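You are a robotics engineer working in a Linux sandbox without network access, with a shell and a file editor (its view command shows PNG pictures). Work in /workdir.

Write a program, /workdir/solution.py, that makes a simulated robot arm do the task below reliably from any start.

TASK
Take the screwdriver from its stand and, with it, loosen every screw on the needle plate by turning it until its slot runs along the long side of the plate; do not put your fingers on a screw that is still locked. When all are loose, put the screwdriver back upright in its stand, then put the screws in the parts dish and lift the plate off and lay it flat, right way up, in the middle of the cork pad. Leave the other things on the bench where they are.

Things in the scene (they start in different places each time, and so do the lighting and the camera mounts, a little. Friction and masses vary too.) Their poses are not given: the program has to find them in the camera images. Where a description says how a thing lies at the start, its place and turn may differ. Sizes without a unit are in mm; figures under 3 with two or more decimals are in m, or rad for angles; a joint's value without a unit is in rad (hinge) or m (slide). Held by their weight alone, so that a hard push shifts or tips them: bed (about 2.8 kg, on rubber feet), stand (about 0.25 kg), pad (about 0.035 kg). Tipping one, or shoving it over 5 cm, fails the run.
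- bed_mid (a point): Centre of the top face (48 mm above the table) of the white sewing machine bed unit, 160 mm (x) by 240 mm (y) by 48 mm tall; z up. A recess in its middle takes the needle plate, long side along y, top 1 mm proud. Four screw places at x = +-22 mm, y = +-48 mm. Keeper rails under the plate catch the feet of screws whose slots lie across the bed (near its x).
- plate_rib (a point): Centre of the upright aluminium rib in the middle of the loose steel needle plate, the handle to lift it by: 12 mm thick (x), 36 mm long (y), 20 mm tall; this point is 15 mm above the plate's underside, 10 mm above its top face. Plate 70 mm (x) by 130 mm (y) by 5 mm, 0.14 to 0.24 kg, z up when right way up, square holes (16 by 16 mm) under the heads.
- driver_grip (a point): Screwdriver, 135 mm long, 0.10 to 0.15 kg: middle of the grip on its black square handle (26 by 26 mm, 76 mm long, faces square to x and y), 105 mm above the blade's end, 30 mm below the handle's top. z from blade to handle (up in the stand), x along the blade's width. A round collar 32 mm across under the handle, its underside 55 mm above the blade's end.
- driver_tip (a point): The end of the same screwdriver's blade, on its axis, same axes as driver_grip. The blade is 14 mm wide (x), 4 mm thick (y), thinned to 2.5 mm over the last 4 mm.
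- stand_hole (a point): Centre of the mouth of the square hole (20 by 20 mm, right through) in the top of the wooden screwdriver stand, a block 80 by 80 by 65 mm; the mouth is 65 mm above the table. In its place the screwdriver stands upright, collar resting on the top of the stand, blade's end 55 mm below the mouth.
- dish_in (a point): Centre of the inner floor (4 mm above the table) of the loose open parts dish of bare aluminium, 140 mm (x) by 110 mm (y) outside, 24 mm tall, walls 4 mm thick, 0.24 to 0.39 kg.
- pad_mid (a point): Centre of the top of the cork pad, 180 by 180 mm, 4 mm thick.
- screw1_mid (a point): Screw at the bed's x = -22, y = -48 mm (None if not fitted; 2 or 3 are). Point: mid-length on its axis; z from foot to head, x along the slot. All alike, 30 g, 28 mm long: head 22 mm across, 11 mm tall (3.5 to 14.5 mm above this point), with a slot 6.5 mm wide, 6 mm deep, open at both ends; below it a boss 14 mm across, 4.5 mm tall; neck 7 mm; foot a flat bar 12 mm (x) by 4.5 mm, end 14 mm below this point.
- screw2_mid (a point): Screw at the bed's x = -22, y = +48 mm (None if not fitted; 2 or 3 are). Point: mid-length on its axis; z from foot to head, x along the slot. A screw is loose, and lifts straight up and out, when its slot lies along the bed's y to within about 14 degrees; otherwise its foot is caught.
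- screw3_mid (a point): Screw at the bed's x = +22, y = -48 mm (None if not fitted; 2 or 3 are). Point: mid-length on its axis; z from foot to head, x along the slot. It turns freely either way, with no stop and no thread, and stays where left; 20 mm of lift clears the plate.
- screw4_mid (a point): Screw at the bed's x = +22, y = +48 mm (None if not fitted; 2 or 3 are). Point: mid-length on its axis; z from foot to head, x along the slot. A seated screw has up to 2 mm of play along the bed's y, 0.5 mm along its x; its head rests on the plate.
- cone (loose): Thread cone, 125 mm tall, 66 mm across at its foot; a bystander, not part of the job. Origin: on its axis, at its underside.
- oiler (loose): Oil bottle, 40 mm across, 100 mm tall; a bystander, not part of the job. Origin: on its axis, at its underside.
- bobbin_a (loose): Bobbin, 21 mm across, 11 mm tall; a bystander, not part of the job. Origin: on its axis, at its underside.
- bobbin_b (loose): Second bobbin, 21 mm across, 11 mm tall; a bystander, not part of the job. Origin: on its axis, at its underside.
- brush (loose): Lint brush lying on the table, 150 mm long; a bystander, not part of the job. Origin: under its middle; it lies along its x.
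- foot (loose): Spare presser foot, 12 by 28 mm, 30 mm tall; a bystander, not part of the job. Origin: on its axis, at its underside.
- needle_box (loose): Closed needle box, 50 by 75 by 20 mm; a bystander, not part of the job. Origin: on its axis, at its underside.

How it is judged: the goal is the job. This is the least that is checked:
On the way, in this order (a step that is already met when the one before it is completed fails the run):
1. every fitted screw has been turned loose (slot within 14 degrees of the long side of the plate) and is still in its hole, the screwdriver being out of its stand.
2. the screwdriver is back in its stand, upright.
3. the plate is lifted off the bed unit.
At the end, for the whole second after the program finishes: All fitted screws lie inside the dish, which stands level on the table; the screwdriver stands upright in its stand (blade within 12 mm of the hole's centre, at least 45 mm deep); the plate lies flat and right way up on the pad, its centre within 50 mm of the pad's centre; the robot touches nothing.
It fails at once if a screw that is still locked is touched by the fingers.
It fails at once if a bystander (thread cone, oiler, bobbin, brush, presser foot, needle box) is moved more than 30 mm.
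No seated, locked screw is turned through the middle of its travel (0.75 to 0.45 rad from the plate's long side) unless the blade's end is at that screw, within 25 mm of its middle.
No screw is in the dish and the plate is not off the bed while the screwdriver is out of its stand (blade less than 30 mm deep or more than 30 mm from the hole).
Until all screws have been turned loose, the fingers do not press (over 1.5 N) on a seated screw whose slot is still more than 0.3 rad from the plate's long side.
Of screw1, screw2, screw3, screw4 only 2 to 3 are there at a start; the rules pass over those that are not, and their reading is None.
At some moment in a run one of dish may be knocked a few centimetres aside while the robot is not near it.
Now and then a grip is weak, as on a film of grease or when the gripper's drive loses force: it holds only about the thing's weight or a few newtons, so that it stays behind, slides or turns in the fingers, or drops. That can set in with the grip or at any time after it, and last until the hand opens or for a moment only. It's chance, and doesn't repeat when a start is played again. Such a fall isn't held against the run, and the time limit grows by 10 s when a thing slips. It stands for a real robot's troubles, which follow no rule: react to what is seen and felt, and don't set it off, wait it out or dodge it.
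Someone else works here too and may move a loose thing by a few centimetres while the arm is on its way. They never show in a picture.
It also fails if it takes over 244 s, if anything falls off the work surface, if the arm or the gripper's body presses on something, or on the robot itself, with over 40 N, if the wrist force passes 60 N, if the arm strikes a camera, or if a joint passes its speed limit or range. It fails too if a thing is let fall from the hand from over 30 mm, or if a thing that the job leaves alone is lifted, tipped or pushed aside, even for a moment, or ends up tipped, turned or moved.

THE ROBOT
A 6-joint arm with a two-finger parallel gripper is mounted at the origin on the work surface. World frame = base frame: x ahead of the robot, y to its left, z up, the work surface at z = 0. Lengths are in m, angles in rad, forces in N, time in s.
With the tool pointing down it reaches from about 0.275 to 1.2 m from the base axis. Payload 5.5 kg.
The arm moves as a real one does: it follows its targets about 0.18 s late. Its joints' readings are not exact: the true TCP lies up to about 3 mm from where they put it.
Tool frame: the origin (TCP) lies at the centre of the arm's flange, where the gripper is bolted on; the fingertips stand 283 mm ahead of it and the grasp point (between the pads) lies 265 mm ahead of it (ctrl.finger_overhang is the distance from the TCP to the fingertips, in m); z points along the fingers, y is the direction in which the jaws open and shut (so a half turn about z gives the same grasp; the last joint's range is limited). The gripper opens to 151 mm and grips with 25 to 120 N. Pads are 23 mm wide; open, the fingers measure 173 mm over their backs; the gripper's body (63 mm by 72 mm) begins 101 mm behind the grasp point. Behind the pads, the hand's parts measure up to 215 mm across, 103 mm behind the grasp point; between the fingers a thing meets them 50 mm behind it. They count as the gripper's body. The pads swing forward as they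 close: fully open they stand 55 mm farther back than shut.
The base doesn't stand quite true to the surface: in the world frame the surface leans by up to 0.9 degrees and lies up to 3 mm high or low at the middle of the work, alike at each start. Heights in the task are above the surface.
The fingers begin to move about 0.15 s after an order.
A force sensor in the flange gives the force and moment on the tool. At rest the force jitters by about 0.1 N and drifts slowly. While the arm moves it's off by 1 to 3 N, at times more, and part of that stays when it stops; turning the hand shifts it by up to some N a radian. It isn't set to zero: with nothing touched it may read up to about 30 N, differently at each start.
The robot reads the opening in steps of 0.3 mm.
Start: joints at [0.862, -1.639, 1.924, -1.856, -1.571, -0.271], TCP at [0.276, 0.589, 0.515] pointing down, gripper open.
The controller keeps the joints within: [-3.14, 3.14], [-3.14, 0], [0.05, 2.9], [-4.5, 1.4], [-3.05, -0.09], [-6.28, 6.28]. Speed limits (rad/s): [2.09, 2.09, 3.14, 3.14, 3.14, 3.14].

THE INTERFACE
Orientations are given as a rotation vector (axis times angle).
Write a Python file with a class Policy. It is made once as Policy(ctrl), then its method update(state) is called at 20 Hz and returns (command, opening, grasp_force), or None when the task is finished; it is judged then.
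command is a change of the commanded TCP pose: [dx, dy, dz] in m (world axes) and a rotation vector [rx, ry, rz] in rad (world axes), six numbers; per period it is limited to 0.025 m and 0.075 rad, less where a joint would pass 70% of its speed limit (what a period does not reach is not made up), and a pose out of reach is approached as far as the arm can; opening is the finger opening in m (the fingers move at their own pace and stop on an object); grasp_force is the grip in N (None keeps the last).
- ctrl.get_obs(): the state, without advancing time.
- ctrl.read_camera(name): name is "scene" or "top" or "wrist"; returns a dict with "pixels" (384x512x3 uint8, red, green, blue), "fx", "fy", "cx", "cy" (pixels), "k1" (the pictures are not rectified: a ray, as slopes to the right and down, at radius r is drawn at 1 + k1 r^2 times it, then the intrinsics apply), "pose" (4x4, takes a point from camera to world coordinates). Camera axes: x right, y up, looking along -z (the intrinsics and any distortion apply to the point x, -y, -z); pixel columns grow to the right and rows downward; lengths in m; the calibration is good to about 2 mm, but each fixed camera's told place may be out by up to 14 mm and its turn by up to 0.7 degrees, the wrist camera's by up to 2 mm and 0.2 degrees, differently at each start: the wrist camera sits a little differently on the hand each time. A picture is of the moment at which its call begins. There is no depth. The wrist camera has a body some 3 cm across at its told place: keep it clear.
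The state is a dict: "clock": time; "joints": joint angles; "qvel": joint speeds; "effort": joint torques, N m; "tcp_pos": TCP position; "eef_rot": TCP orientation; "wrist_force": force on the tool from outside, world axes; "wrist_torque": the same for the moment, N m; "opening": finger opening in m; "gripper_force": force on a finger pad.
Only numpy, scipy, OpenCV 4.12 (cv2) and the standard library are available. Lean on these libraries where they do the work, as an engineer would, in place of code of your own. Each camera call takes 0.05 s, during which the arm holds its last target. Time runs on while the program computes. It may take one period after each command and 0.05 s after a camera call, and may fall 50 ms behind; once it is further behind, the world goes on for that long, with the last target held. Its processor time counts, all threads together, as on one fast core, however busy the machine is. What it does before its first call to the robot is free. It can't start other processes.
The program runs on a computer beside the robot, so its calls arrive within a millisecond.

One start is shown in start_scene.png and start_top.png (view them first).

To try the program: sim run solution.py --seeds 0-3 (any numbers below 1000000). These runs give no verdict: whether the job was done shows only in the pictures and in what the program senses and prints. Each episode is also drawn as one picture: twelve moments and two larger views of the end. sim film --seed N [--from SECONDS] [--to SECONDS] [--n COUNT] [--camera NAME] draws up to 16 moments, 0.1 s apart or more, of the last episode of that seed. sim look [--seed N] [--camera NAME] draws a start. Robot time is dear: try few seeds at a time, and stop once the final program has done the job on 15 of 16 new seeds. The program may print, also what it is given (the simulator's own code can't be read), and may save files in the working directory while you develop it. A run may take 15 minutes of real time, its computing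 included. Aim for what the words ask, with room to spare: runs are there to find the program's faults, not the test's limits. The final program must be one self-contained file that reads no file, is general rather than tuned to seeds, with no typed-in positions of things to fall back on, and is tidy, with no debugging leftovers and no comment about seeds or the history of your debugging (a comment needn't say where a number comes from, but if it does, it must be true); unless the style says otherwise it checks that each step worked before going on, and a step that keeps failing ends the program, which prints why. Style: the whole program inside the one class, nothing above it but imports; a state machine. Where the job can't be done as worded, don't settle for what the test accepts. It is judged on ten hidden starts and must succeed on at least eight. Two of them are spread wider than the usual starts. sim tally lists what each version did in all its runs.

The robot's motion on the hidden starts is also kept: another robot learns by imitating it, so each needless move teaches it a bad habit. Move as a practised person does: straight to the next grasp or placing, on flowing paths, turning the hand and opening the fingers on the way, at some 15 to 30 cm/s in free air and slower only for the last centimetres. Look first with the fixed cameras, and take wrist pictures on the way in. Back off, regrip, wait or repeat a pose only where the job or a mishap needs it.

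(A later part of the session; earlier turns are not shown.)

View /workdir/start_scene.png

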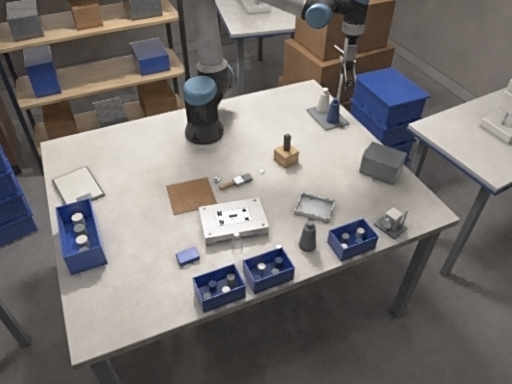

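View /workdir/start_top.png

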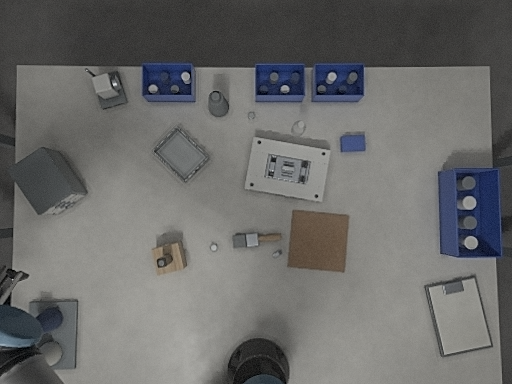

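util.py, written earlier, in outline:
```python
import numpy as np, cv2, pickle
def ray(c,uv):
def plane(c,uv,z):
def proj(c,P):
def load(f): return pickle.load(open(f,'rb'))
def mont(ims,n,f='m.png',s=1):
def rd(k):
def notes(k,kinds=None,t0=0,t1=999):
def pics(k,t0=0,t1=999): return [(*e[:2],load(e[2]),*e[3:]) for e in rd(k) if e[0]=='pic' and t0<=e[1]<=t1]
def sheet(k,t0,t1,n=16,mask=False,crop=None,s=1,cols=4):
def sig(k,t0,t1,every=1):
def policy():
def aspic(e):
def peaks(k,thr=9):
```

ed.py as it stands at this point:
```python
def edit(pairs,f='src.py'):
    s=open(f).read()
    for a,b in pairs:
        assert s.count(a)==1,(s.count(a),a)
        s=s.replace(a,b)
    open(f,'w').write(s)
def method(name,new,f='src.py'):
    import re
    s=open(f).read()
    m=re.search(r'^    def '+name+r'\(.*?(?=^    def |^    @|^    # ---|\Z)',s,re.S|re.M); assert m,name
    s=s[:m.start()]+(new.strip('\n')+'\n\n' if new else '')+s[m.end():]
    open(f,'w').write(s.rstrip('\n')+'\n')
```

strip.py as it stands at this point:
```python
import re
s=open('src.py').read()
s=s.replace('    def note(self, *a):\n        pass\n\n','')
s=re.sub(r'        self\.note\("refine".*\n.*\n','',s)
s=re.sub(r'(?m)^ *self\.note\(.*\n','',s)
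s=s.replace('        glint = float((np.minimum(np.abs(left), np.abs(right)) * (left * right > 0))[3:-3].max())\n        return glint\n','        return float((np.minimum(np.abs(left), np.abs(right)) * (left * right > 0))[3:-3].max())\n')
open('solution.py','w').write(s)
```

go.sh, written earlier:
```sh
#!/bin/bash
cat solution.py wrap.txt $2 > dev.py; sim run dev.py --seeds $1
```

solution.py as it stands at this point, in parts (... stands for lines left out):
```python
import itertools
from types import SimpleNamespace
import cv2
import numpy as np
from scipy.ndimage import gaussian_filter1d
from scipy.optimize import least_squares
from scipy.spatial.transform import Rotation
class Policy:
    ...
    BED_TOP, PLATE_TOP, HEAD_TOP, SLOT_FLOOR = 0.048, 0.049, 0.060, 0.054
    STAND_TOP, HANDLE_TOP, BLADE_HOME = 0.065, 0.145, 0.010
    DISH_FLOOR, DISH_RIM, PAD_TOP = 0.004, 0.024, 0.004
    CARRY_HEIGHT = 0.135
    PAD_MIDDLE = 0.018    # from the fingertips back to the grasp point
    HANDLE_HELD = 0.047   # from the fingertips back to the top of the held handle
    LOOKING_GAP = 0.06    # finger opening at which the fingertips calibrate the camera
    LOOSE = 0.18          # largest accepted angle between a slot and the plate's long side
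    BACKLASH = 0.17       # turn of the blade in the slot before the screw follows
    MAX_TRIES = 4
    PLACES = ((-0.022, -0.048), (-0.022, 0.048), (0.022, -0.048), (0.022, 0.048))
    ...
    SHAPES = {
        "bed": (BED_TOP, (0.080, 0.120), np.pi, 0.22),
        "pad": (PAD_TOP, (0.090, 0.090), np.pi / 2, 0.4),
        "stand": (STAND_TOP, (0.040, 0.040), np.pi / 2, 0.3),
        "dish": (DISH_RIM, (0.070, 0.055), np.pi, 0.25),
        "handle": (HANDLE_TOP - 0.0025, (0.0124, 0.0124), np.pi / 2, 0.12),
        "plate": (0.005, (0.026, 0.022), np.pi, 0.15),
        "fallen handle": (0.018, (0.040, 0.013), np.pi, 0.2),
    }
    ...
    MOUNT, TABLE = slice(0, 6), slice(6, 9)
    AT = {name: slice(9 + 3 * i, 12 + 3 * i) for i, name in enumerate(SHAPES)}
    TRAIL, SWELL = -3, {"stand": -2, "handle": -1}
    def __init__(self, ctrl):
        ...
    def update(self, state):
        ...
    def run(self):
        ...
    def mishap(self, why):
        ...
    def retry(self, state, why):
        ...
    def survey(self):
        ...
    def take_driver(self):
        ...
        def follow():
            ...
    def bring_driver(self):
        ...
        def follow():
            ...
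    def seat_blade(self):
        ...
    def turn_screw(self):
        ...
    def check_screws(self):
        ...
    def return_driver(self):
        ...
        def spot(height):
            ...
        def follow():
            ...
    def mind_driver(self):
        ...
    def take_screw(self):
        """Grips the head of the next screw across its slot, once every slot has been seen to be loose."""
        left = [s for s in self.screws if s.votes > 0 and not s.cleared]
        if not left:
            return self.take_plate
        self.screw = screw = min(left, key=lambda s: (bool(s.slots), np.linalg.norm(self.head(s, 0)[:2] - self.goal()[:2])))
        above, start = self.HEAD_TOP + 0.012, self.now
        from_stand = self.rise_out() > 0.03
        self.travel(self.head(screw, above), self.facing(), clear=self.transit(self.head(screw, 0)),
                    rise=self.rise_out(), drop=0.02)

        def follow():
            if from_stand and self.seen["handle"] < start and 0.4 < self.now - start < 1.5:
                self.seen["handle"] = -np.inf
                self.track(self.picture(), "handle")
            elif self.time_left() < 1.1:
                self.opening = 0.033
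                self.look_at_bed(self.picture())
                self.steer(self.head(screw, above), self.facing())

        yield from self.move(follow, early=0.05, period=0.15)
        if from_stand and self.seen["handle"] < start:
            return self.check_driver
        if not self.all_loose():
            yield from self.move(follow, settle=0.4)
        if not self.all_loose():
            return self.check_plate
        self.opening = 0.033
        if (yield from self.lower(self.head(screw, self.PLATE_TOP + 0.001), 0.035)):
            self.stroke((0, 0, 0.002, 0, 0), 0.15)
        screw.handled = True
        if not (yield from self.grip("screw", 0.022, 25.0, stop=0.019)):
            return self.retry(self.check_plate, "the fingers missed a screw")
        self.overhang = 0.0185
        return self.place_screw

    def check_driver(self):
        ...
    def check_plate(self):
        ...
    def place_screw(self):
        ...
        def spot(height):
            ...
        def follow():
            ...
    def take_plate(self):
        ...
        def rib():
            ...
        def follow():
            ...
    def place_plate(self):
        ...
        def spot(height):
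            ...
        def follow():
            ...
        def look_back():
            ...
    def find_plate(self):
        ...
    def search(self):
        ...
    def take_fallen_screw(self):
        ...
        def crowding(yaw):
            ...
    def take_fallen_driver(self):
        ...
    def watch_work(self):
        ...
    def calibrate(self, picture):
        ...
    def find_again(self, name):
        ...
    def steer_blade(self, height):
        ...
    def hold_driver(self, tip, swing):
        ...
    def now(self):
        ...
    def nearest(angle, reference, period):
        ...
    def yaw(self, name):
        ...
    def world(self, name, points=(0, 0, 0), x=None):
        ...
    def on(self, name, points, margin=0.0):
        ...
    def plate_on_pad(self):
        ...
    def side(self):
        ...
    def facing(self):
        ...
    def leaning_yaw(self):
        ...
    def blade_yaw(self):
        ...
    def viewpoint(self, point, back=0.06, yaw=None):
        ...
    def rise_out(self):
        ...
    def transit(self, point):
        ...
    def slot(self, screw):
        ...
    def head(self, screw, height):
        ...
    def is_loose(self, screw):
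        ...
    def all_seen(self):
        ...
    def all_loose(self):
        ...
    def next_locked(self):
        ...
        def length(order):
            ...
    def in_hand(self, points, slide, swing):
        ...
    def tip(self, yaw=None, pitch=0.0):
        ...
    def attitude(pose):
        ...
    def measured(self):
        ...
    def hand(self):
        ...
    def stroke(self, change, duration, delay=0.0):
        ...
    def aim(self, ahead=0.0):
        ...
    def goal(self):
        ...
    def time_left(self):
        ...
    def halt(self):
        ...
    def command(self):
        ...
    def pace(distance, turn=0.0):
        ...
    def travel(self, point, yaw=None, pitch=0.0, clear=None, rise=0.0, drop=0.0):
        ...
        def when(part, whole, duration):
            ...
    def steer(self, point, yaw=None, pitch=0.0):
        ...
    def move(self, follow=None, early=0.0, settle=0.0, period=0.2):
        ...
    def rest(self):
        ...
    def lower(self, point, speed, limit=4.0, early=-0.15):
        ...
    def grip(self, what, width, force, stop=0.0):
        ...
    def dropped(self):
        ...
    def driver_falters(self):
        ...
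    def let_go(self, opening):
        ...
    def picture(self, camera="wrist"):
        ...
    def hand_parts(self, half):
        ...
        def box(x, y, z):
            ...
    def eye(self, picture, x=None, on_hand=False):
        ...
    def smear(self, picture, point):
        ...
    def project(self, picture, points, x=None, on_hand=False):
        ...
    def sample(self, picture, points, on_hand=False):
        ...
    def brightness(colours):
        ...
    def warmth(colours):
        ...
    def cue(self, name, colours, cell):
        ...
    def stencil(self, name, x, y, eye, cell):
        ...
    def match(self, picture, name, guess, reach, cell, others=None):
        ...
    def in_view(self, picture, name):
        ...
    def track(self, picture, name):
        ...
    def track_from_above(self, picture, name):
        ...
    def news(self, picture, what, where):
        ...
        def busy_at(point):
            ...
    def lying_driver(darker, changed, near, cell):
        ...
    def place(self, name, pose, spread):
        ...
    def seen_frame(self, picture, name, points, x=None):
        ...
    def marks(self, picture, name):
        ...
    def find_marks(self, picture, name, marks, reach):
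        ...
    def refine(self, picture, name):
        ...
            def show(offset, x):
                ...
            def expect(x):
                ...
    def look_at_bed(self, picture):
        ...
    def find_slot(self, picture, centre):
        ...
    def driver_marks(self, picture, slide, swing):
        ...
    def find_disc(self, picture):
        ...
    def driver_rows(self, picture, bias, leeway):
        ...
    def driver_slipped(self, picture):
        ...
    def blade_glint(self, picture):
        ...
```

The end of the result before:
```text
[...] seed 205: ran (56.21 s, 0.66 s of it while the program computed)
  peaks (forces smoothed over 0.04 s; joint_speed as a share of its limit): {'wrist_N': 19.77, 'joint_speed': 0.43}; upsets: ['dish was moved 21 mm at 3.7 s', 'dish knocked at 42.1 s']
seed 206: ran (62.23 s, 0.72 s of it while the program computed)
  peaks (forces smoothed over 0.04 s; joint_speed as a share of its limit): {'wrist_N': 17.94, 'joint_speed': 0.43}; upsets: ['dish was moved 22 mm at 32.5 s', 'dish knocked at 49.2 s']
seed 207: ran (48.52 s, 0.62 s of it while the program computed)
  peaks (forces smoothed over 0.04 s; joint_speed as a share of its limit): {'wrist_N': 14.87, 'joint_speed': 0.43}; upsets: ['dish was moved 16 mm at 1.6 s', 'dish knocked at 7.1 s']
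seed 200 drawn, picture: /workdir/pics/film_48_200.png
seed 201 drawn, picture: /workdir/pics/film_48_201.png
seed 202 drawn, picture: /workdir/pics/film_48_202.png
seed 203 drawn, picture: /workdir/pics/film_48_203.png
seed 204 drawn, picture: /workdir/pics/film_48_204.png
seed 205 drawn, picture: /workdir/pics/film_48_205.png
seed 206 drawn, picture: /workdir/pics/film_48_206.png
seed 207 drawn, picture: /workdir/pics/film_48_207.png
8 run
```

```bash
cd /workdir && cat > ends.py <<'E'
import sys,cv2,numpy as np,glob
ims=[]
for f in sys.argv[1:]:
    im=cv2.imread(f);t=im[760:1080,660:1160].copy();t=cv2.resize(t,None,fx=2,fy=2,interpolation=cv2.INTER_CUBIC)
    t=(255*(t/255.)**.75).astype(np.uint8);cv2.putText(t,f[-7:-4],(5,25),0,.9,(0,255,255),2);ims.append(t)
while len(ims)%2: ims.append(ims[0]*0)
cv2.imwrite('m.png',np.vstack([np.hstack(ims[i:i+2]) for i in range(0,len(ims),2)]))
E
python ends.py pics/film_48_20[0-3].png; cp m.png m1.png; python ends.py pics/film_48_20[4-7].png
```

View /workdir/m1.png

View /workdir/m.png

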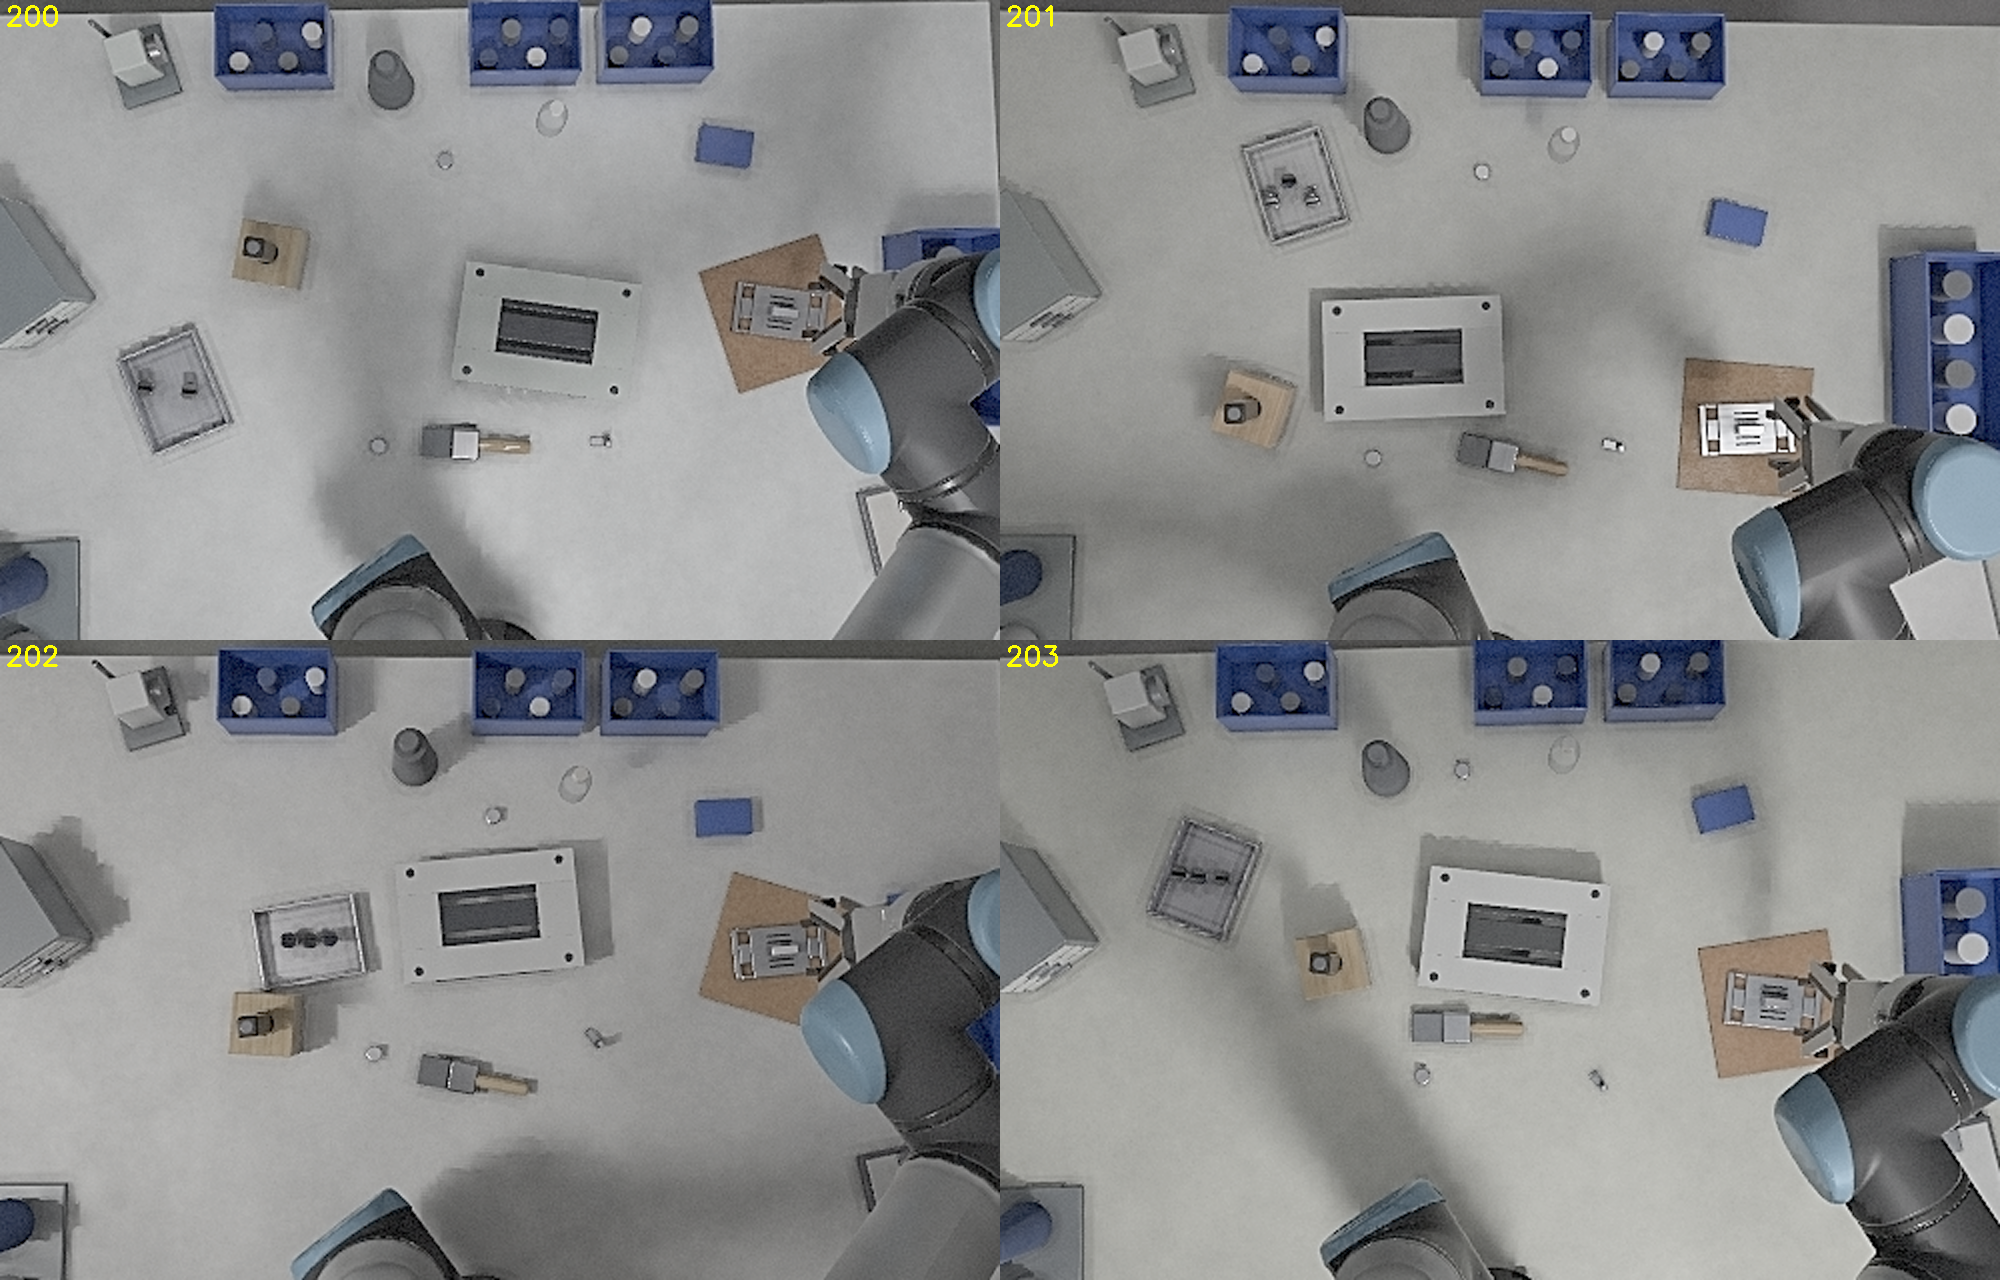

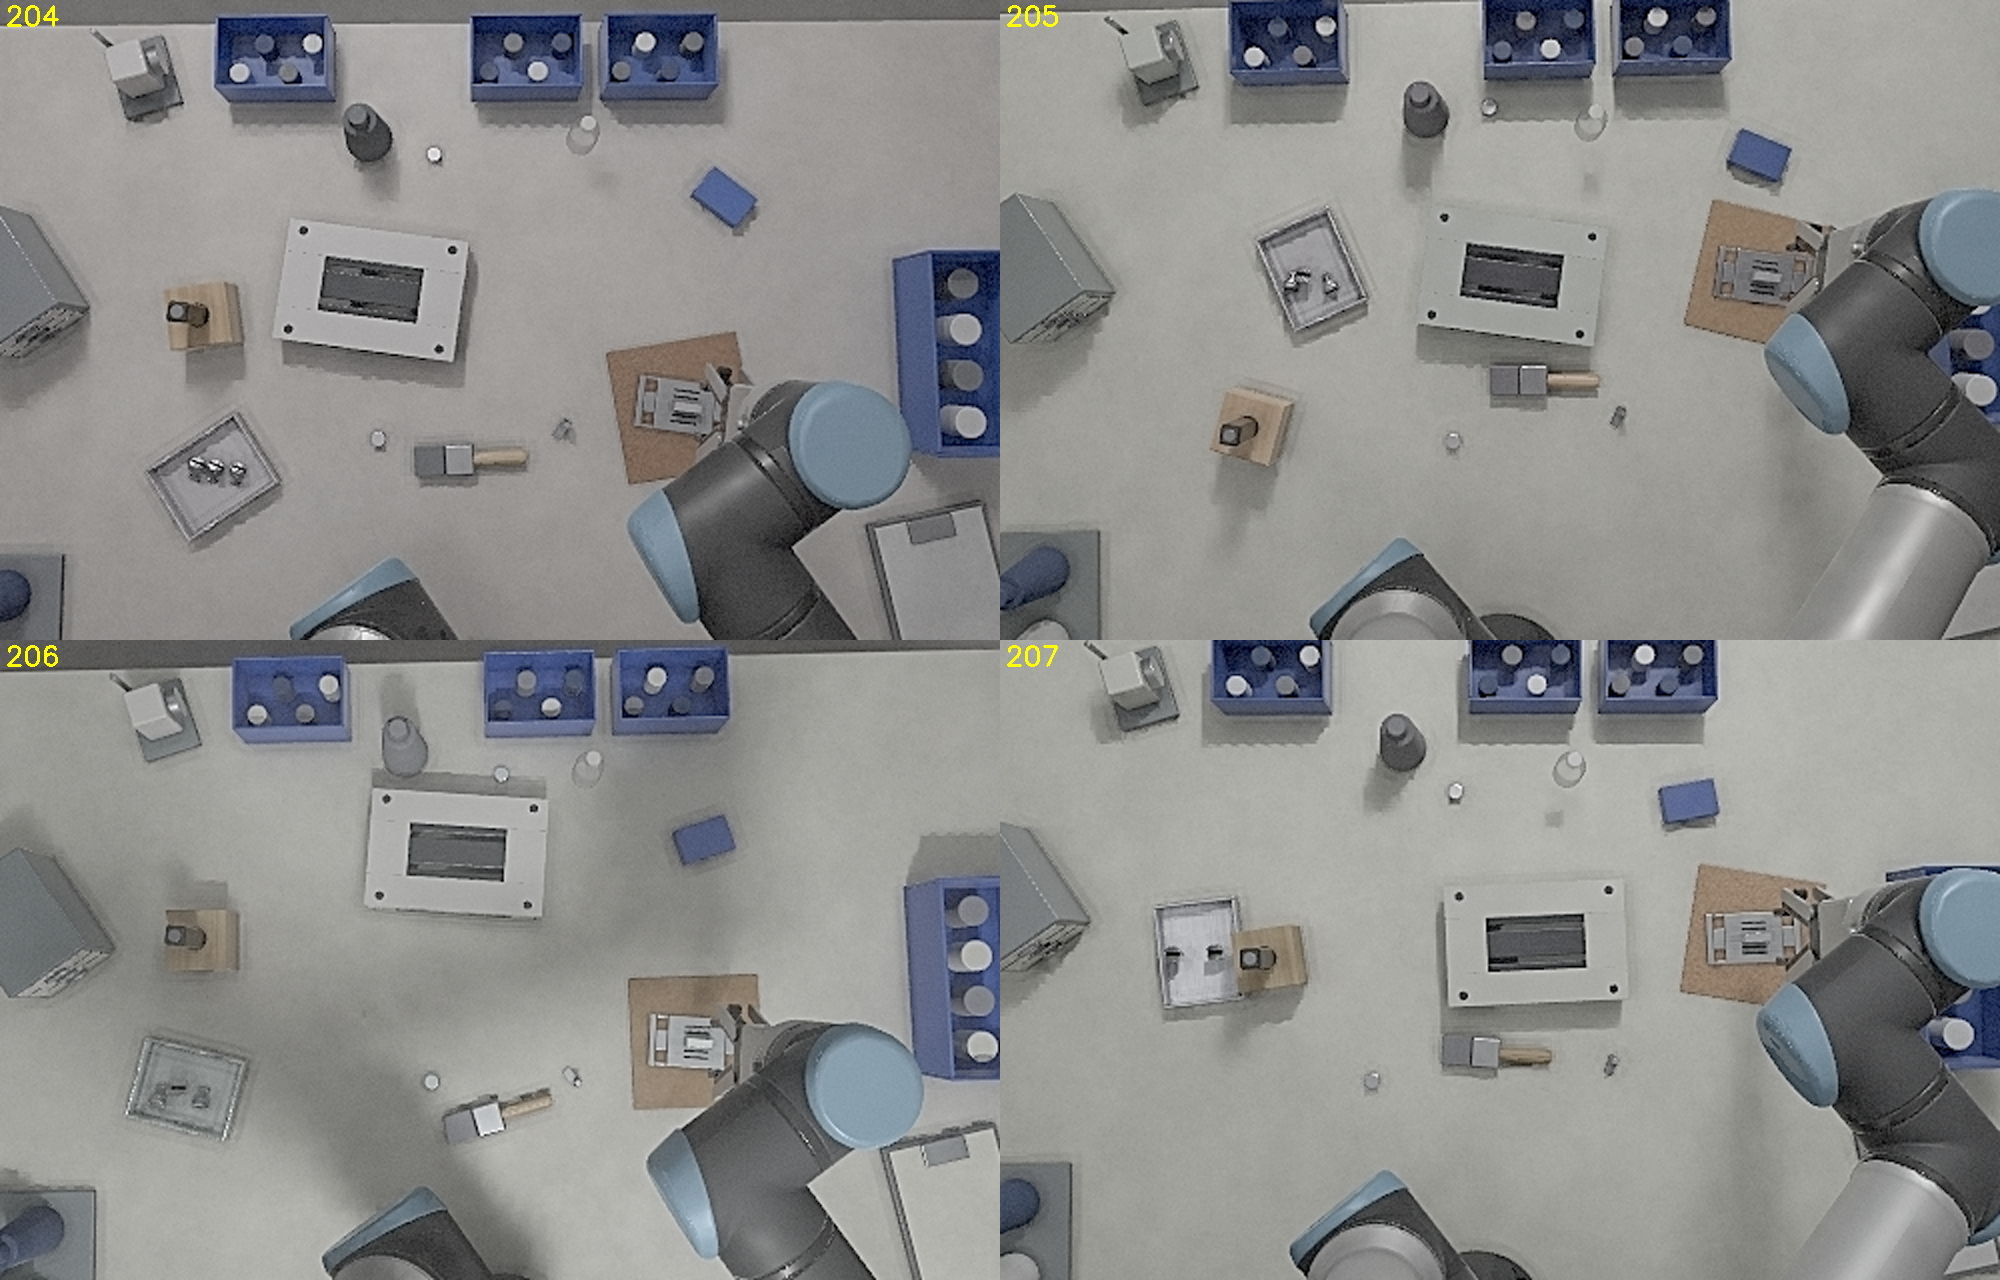

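```bash
cd /workdir && python -c "
from util import *
notes(28,['state','place','seat'],10,29.6)
sheet(28,22,29.4,20,mask=True,s=.75,cols=5)"
```

View /workdir/m.png

```text
10.31 seat True -0.003923030131503427
10.36 place [ 0.022 -0.048] 0.449 -0.08 0.83 0.07 0.0
10.36 place [0.022 0.048] 0.466 -0.24 0.86 -0.33 0.0
10.36 state turn_screw
10.66 place [ 0.022 -0.048] 0.44 -0.12 0.85 0.03 0.2
10.66 place [0.022 0.048] 0.465 -0.31 0.87 -0.35 0.5
10.96 place [ 0.022 -0.048] 0.431 -0.2 0.91 0.02 0.6
10.96 place [0.022 0.048] 0.469 -0.48 0.86 -0.27 1.5
11.26 place [ 0.022 -0.048] 0.431 -0.12 0.86 -0.13 0.8
11.26 place [0.022 0.048] 0.519 -0.11 0.76 -0.21 1.9
11.56 place [ 0.022 -0.048] 0.421 0.03 0.89 -0.22 0.8
11.56 place [0.022 0.048] 0.471 -0.05 0.8 -0.18 1.9
11.86 place [ 0.022 -0.048] 0.42 0.15 0.91 -0.42 0.6
11.86 place [0.022 0.048] 0.452 0.03 0.94 -0.19 1.4
12.16 place [0.022 0.048] 0.46 0.14 1.09 -0.21 0.4
12.46 place [0.022 0.048] 0.463 0.12 1.13 -0.29 0.1
12.66 place [0.022 0.048] 0.46 0.16 1.08 -0.23 0.6
12.86 place [ 0.022 -0.048] 0.417 0.12 0.83 -0.4 0.6
12.86 place [0.022 0.048] 0.455 0.07 1.01 -0.3 1.3
13.06 place [ 0.022 -0.048] 0.424 0.1 0.84 -0.32 0.7
13.06 place [0.022 0.048] 0.434 -0.12 0.91 -0.26 1.8
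13.26 place [ 0.022 -0.048] 0.428 -0.02 0.87 -0.3 0.7
13.46 place [ 0.022 -0.048] 0.458 -0.02 0.85 -0.02 0.7
13.66 place [ 0.022 -0.048] 0.433 -0.09 0.88 -0.04 0.6
13.86 place [0.022 0.048] 0.452 -0.28 0.82 -0.21 1.8
14.06 place [0.022 0.048] 0.428 -0.23 0.84 -0.21 1.3
14.16 state seat_blade
15.56 seat True -0.003953964151523555
15.61 place [-0.022  0.048] 1.598 0.0 0.39 0.28 0.0
15.61 place [0.022 0.048] 0.465 -0.18 0.8 -0.36 0.0
15.61 state turn_screw
15.91 place [0.022 0.048] 0.451 -0.22 0.84 -0.39 0.4
16.21 place [0.022 0.048] 0.459 -0.28 0.86 -0.27 1.3
16.51 place [0.022 0.048] 0.457 -0.27 0.87 -0.22 1.6
16.81 place [0.022 0.048] 0.428 -0.32 0.87 -0.1 1.6
17.11 place [-0.022 -0.048] 1.658 1.0 0.0 -0.33 0.5
17.11 place [0.022 0.048] 0.464 -0.03 1.01 -0.17 1.0
17.41 place [-0.022 -0.048] 1.529 -0.08 0.91 -0.34 0.1
17.41 place [0.022 0.048] 0.458 0.02 1.01 -0.19 0.2
17.71 place [-0.022 -0.048] 1.528 -0.03 0.92 -0.17 0.2
17.71 place [0.022 0.048] 0.462 -0.01 0.98 -0.26 0.0
17.91 place [-0.022 -0.048] 1.528 -0.04 0.89 -0.32 0.1
17.91 place [0.022 0.048] 0.459 -0.02 0.94 -0.2 0.6
18.11 place [-0.022 -0.048] 1.526 -0.14 0.97 -0.38 1.2
18.11 place [0.022 0.048] 0.464 -0.02 0.99 -0.21 1.2
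18.31 place [0.022 0.048] 0.46 -0.06 0.99 -0.13 1.5
18.51 place [0.022 0.048] 0.454 -0.06 0.92 -0.01 1.5
18.71 place [0.022 0.048] 0.455 0.04 0.88 -0.03 1.3
18.91 place [0.022 0.048] 0.465 0.06 0.84 -0.0 1.1
19.11 place [0.022 0.048] 0.469 0.18 0.86 0.03 0.9
19.36 state seat_blade
20.66 seat True -0.0035029087939270134
20.71 state turn_screw
22.51 state return_driver
26.71 state take_screw
28.71 place [0.022 0.048] 1.529 0.26 0.62 -0.17 1.9
28.86 place [0.022 0.048] 1.586 0.23 0.86 -0.55 0.8
29.01 place [0.022 0.048] 1.559 0.36 0.93 -0.54 0.2
29.16 place [0.022 0.048] 1.517 0.45 0.88 -0.39 0.3
29.36 place [0.022 0.048] 1.567 0.38 0.78 -0.22 0.1
29.56 state check_plate
```

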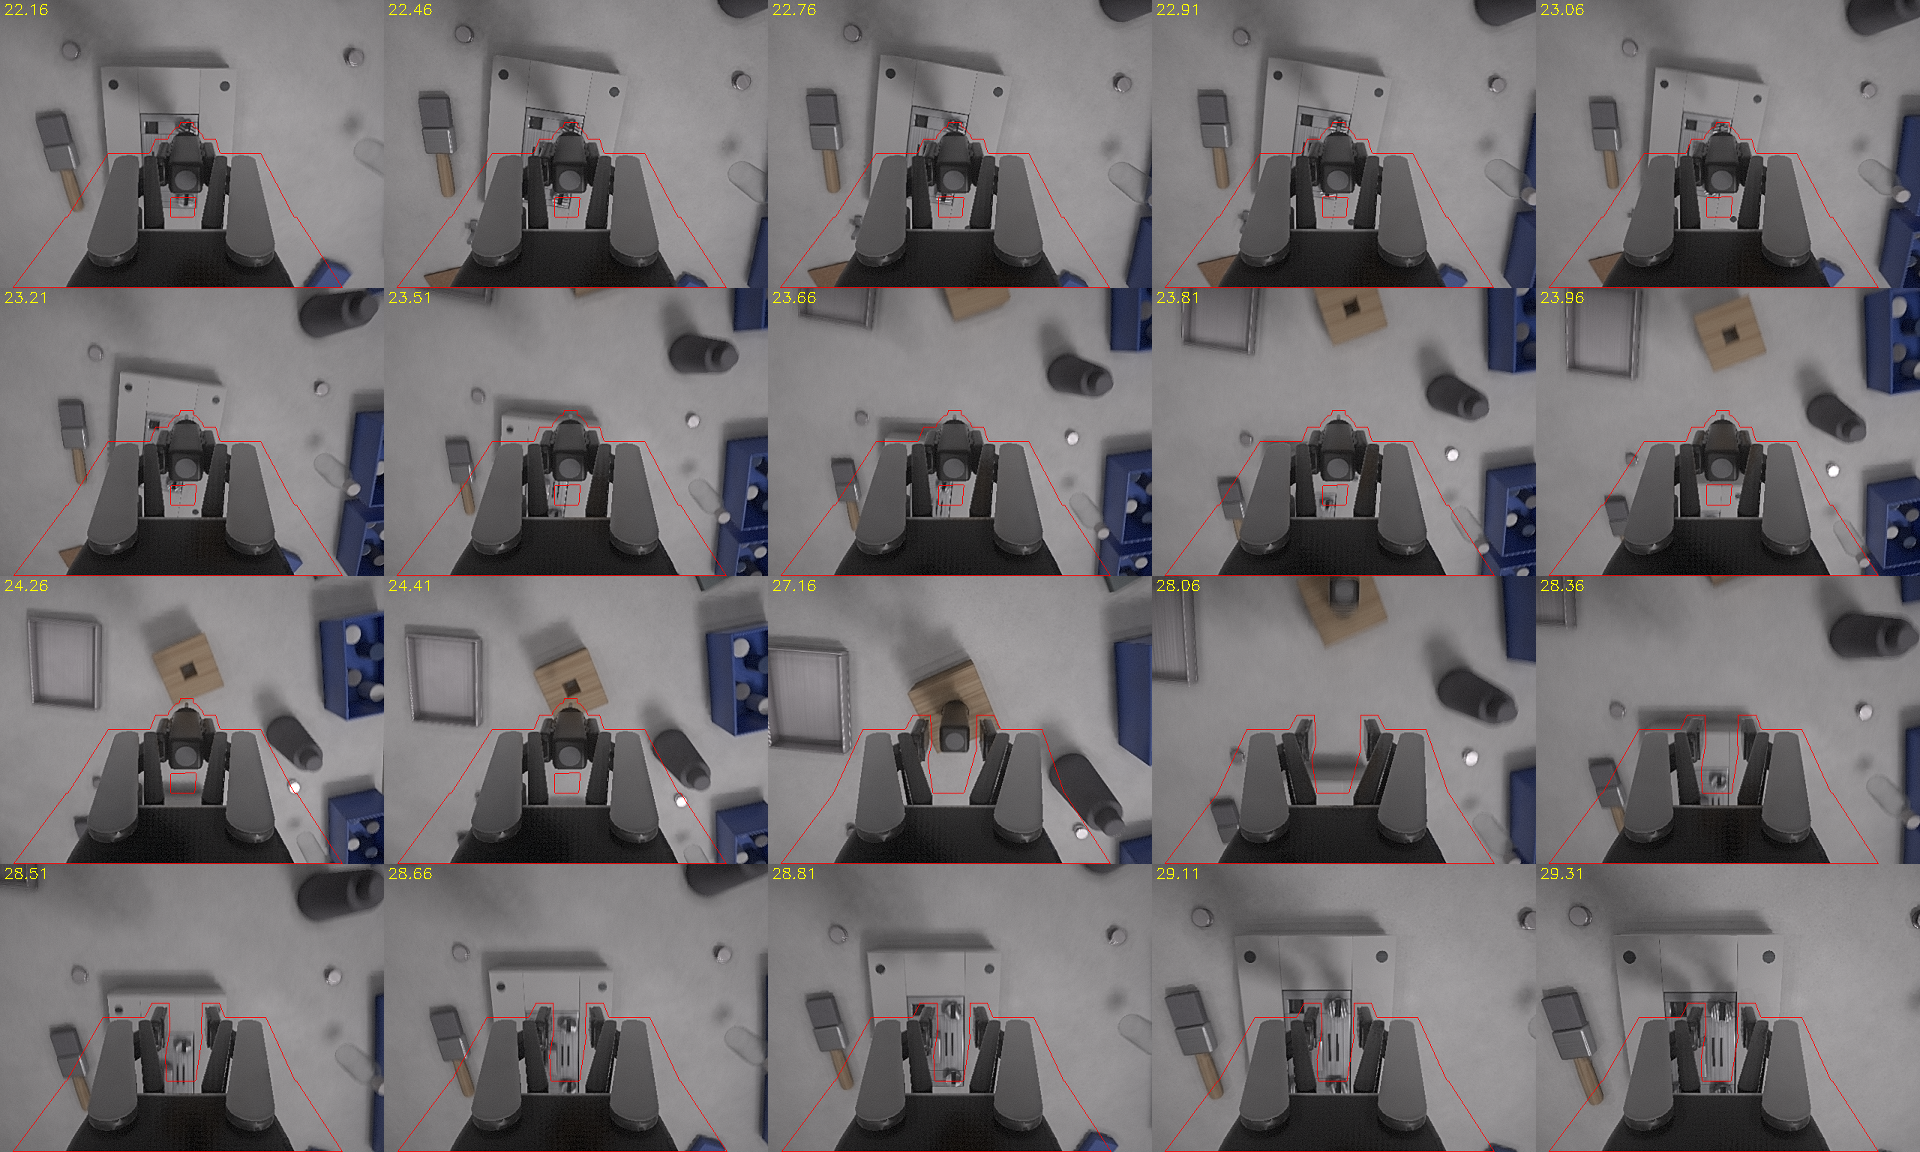

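```bash
cd /workdir && python - <<'E'
from ed import *
edit([
('''        self.screw = screw = min(left, key=lambda s: (bool(s.slots), np.linalg.norm(self.head(s, 0)[:2] - self.goal()[:2])))
''','''        # The row farthest from the dish comes first: from there the camera sees the other slots.
        self.screw = screw = min(left, key=lambda s: (self.side() * s.place[1], bool(s.slots)))
'''),
])
E
python strip.py; python -m pyflakes solution.py; sim run solution.py --seeds 300-307
```

```text
seed 300: ran (44.54 s, 0.79 s of it while the program computed)
  peaks (forces smoothed over 0.04 s; joint_speed as a share of its limit): {'wrist_N': 17.58, 'joint_speed': 0.44}; upsets: ['dish was moved 15 mm at 26.3 s']
seed 301: ran (48.35 s, 0.65 s of it while the program computed)
  peaks (forces smoothed over 0.04 s; joint_speed as a share of its limit): {'wrist_N': 16.25, 'joint_speed': 0.43}; upsets: ['dish was moved 23 mm at 2.1 s']
seed 302: ran (15.33 s, 0.68 s of it while the program computed)
  peaks (forces smoothed over 0.04 s; joint_speed as a share of its limit): {'wrist_N': 3.72, 'joint_speed': 0.3}; upsets: ['dish was moved 35 mm at 3.2 s']
  printed:
    10.0 s: the screws cannot be made out
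    11.0 s: the screws cannot be made out
    12.0 s: the screws cannot be made out
    13.0 s: the screws cannot be made out
    Giving up in check_screws: the screws cannot be made out
seed 303: ran (43.67 s, 0.62 s of it while the program computed)
  peaks (forces smoothed over 0.04 s; joint_speed as a share of its limit): {'wrist_N': 15.67, 'joint_speed': 0.43}
seed 304: ran (57.5 s, 0.65 s of it while the program computed)
  peaks (forces smoothed over 0.04 s; joint_speed as a share of its limit): {'wrist_N': 14.58, 'joint_speed': 0.44}
seed 305: ran (61.48 s, 0.58 s of it while the program computed)
  peaks (forces smoothed over 0.04 s; joint_speed as a share of its limit): {'wrist_N': 16.05, 'joint_speed': 0.43}; upsets: ['dish was moved 32 mm at 1.3 s', 'dish knocked at 13.7 s']
  printed:
    36.8 s: a screw stayed behind
    38.2 s: the screws needed a second look
seed 306: ran (46.03 s, 0.57 s of it while the program computed)
  peaks (forces smoothed over 0.04 s; joint_speed as a share of its limit): {'wrist_N': 17.05, 'joint_speed': 0.43}; upsets: ['dish was moved 31 mm at 2.1 s']
seed 307: ran (44.74 s, 0.59 s of it while the program computed)
  peaks (forces smoothed over 0.04 s; joint_speed as a share of its limit): {'wrist_N': 18.93, 'joint_speed': 0.43}
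seed 300 drawn, picture: /workdir/pics/film_56_300.png
seed 301 drawn, picture: /workdir/pics/film_56_301.png
seed 302 drawn, picture: /workdir/pics/film_56_302.png
seed 303 drawn, picture: /workdir/pics/film_56_303.png
seed 304 drawn, picture: /workdir/pics/film_56_304.png
seed 305 drawn, picture: /workdir/pics/film_56_305.png
seed 306 drawn, picture: /workdir/pics/film_56_306.png
seed 307 drawn, picture: /workdir/pics/film_56_307.png
8 run
```

```bash
cd /workdir && ./go.sh 302 | head -8; python -c "
from util import *
notes(34,['state','place','refine','match'],0,10.1)
sheet(34,2,10,16,mask=True,s=1,cols=4)"
```

View /workdir/m.png

```text
seed 302: ran (16.2 s, 0.65 s of it while the program computed)
  peaks (forces smoothed over 0.04 s; joint_speed as a share of its limit): {'wrist_N': 3.76, 'joint_speed': 0.3}; upsets: ['dish was moved 35 mm at 3.2 s']
  printed:
    log 34
    6.0 mind 0.0033 -0.005 0.025 36.6559
    6.0 s: the grip on the screwdriver faltered
    9.6 blade 0.7183 False [0.   0.   0.24 0.48 0.47 0.21 0.22 0.1  0.46 0.23 0.53 0.41 0.47 0.46
     0.47 0.51 0.44 0.52 0.5  0.5  0.49 0.44 0.41 0.41]
0.05 match bed 0.35 [ 0.315 -0.261  0.   ]
0.05 match pad 0.88 [ 0.039  -0.246   0.2121]
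0.05 match stand 0.73 [-0.03   0.366  0.24 ]
0.05 match dish 0.67 [-0.216   0.237  -0.2022]
0.05 state survey
0.75 state take_driver
1.4 match stand 0.85 [-0.012  0.024  0.   ]
1.4 refine stand 20 19 19 0.1 1.8
1.6 refine fingers 14 14 14 0.09 2.2
1.6 refine stand 24 21 21 0.08 1.4
1.8 refine fingers 14 14 14 0.06 0.5
1.8 refine stand 24 21 21 0.14 2.2
1.8 match handle 0.47 [0.    0.    0.479]
1.8 refine handle 24 24 24 0.13 3.3
2.0 refine fingers 14 14 14 0.09 0.6
2.0 refine stand 24 22 22 0.13 3.7
2.0 refine handle 24 24 24 0.09 1.1
2.2 refine fingers 14 14 14 0.07 0.5
2.2 refine stand 24 22 21 0.15 3.8
2.2 refine handle 24 24 24 0.05 1.1
2.4 refine stand 22 20 19 0.16 4.3
2.4 refine handle 24 24 24 0.09 1.7
4.1 state bring_driver
5.5 state mind_driver
6.0 state bring_driver
8.1 match bed 0.33 [-0.006  0.009  0.   ]
8.25 match bed 0.29 [-0.003  0.027  0.   ]
8.25 refine bed 36 13 12 0.09 2.4
8.4 match bed 0.27 [-0.003  0.009  0.   ]
8.55 match bed 0.23 [-0.006   0.012   0.0624]
8.7 match bed 0.24 [-0.003   0.012   0.0624]
8.85 match bed 0.25 [-0.003   0.012   0.0624]
9.0 match bed 0.22 [-0.003   0.012   0.0624]
9.15 match bed 0.23 [-0.003   0.009   0.0624]
9.3 match bed 0.23 [-0.003   0.009   0.0624]
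9.45 match bed 0.24 [-0.003   0.009   0.0624]
9.6 match bed 0.23 [-0.003   0.009   0.0624]
9.6 state check_screws
9.8 match bed 0.24 [-0.003   0.009   0.0624]
10.0 match bed 0.23 [-0.003   0.009   0.0624]
```

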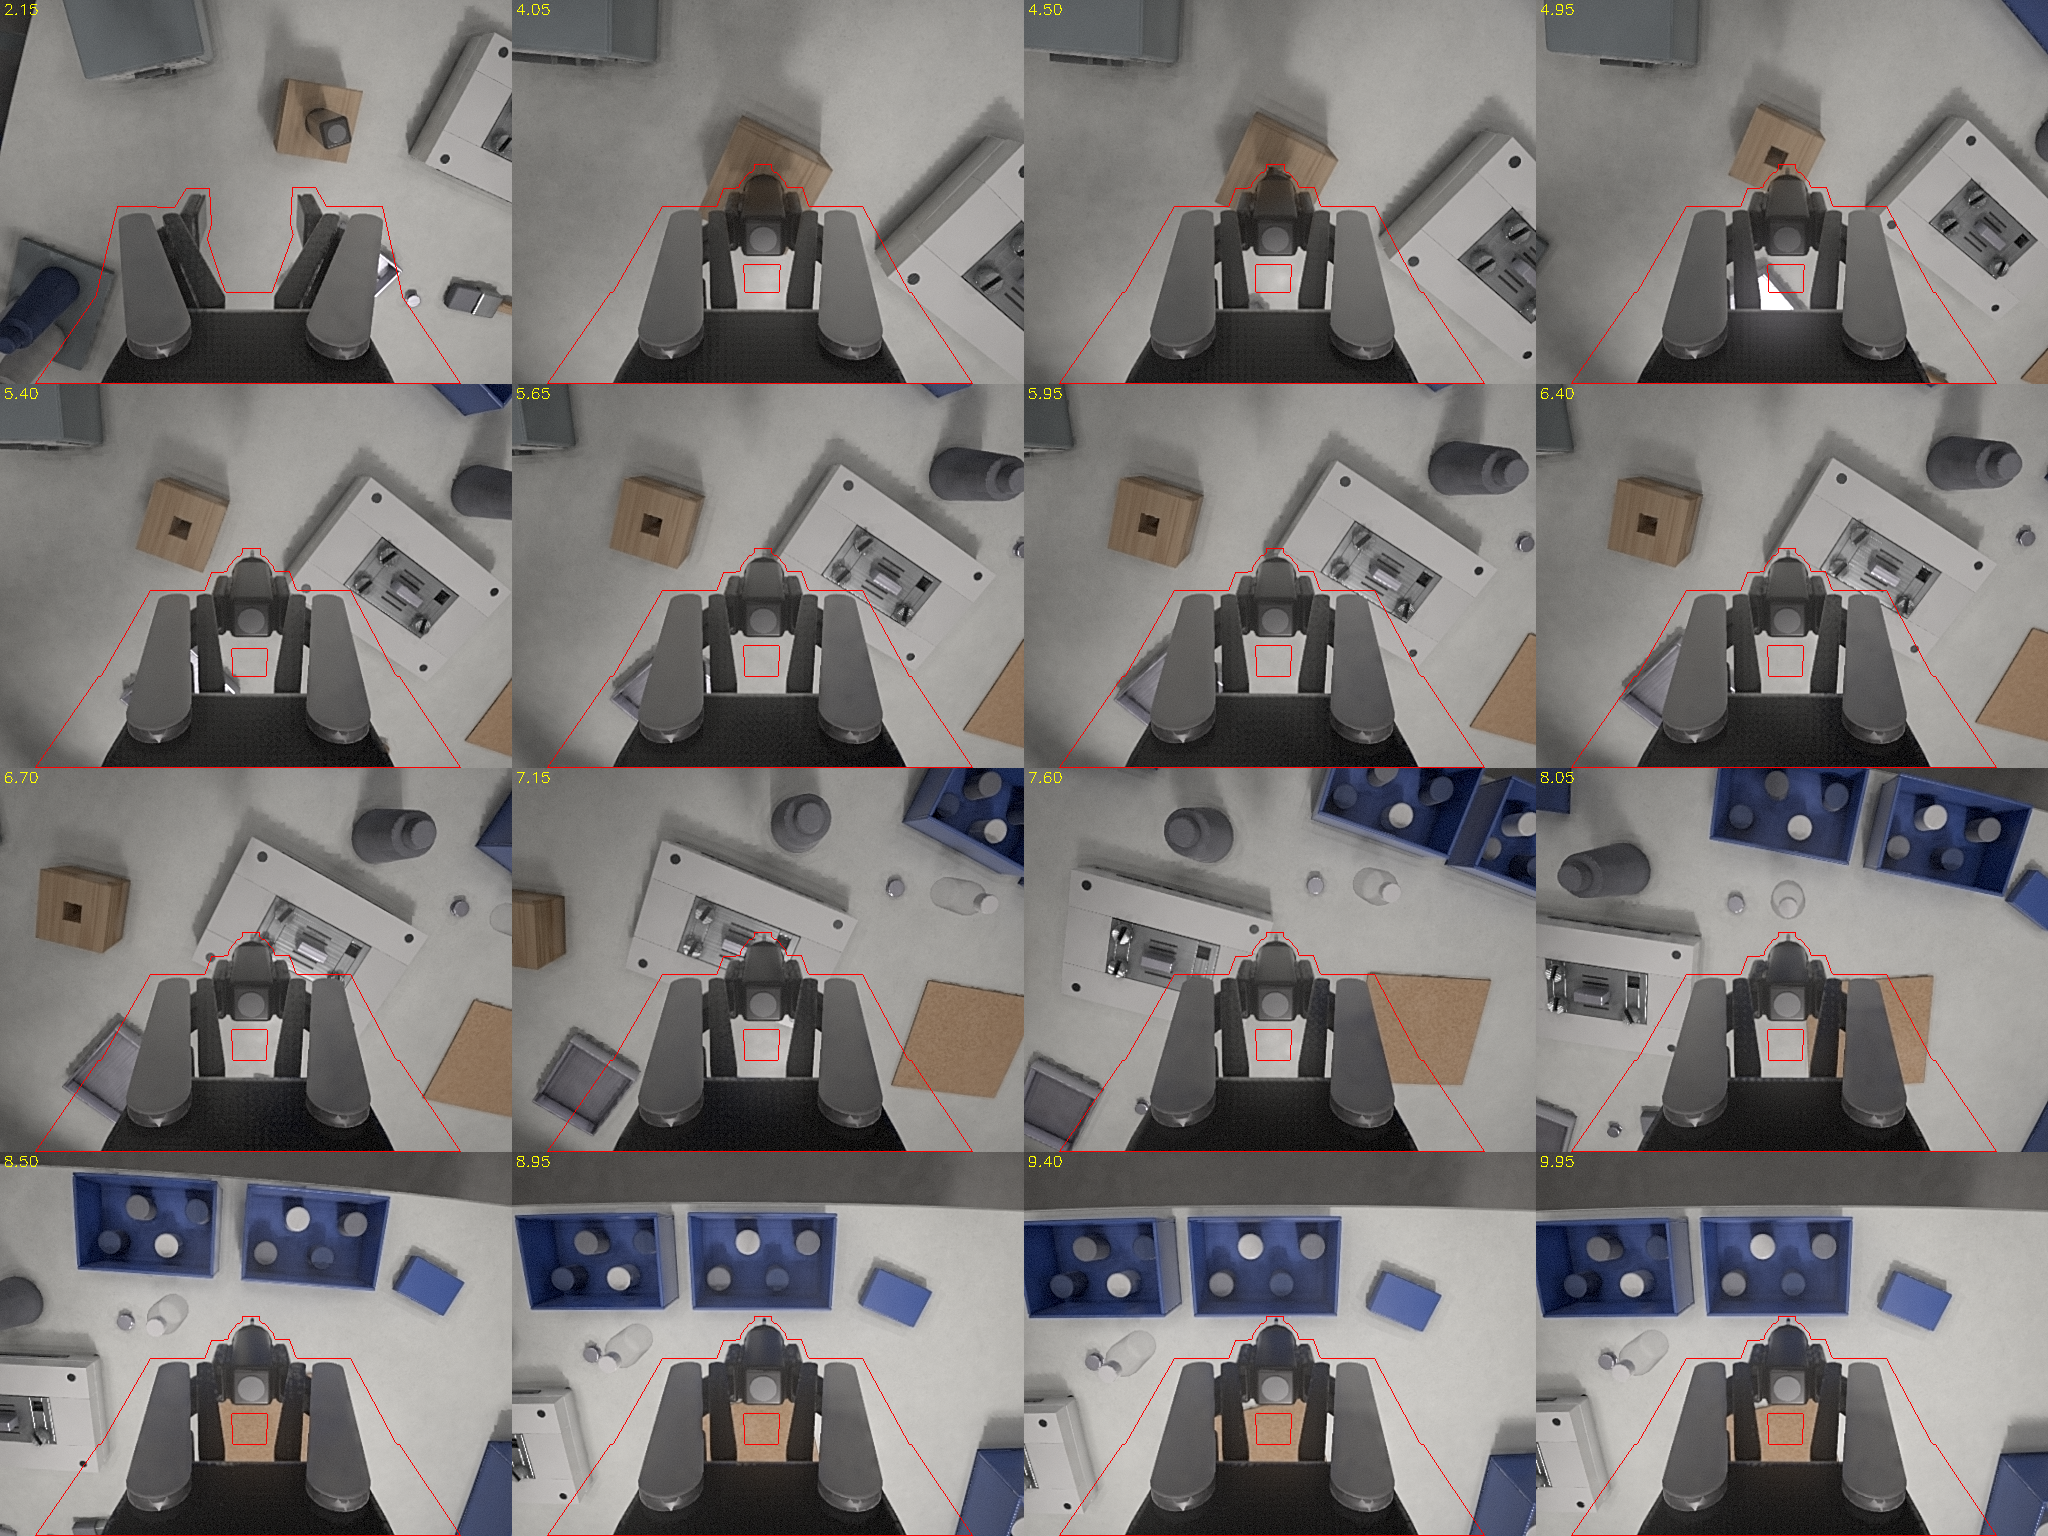

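```bash
cd /workdir && ls | head -60; ls pics | head -20; ls pics | wc -l; ls d | grep -c top; grep -l "look" *.py *.sh; sim look --help 2>&1 | head
```

```text
d
dev.py
dev2.py
e20.py
e21.py
e22.py
ed.py
ends.py
go.sh
inj.txt
inj2.txt
inj_cross.txt
inj_drop.txt
inj_drv.txt
looks
m.png
m1.png
m2.png
pics
probe0.py
probe1.py
probe2.py
solution.py
src.py
start_scene.png
start_top.png
strip.py
t1.py
t10.py
t11.py
t2.py
t3.py
t4.py
t5.py
t6.py
t7.py
t8.py
t9.py
util.py
v14.py
wrap.txt
film_11_2.png
film_11_3.png
film_11_4.png
film_14_4.png
film_14_5.png
film_14_6.png
film_16_6.png
film_16_7.png
film_18_8.png
film_18_9.png
film_19_8.png
film_21_10.png
film_21_11.png
film_29_12.png
film_29_13.png
film_29_14.png
film_29_15.png
film_29_16.png
film_29_17.png
film_29_18.png
63
45
dev.py
dev2.py
e22.py
solution.py
src.py
t2.py
v14.py
usage: sim look [-h] [--seed SEED] [--camera CAMERA]

options:
  -h, --help       show this help message and exit
  --seed SEED
  --camera CAMERA
```

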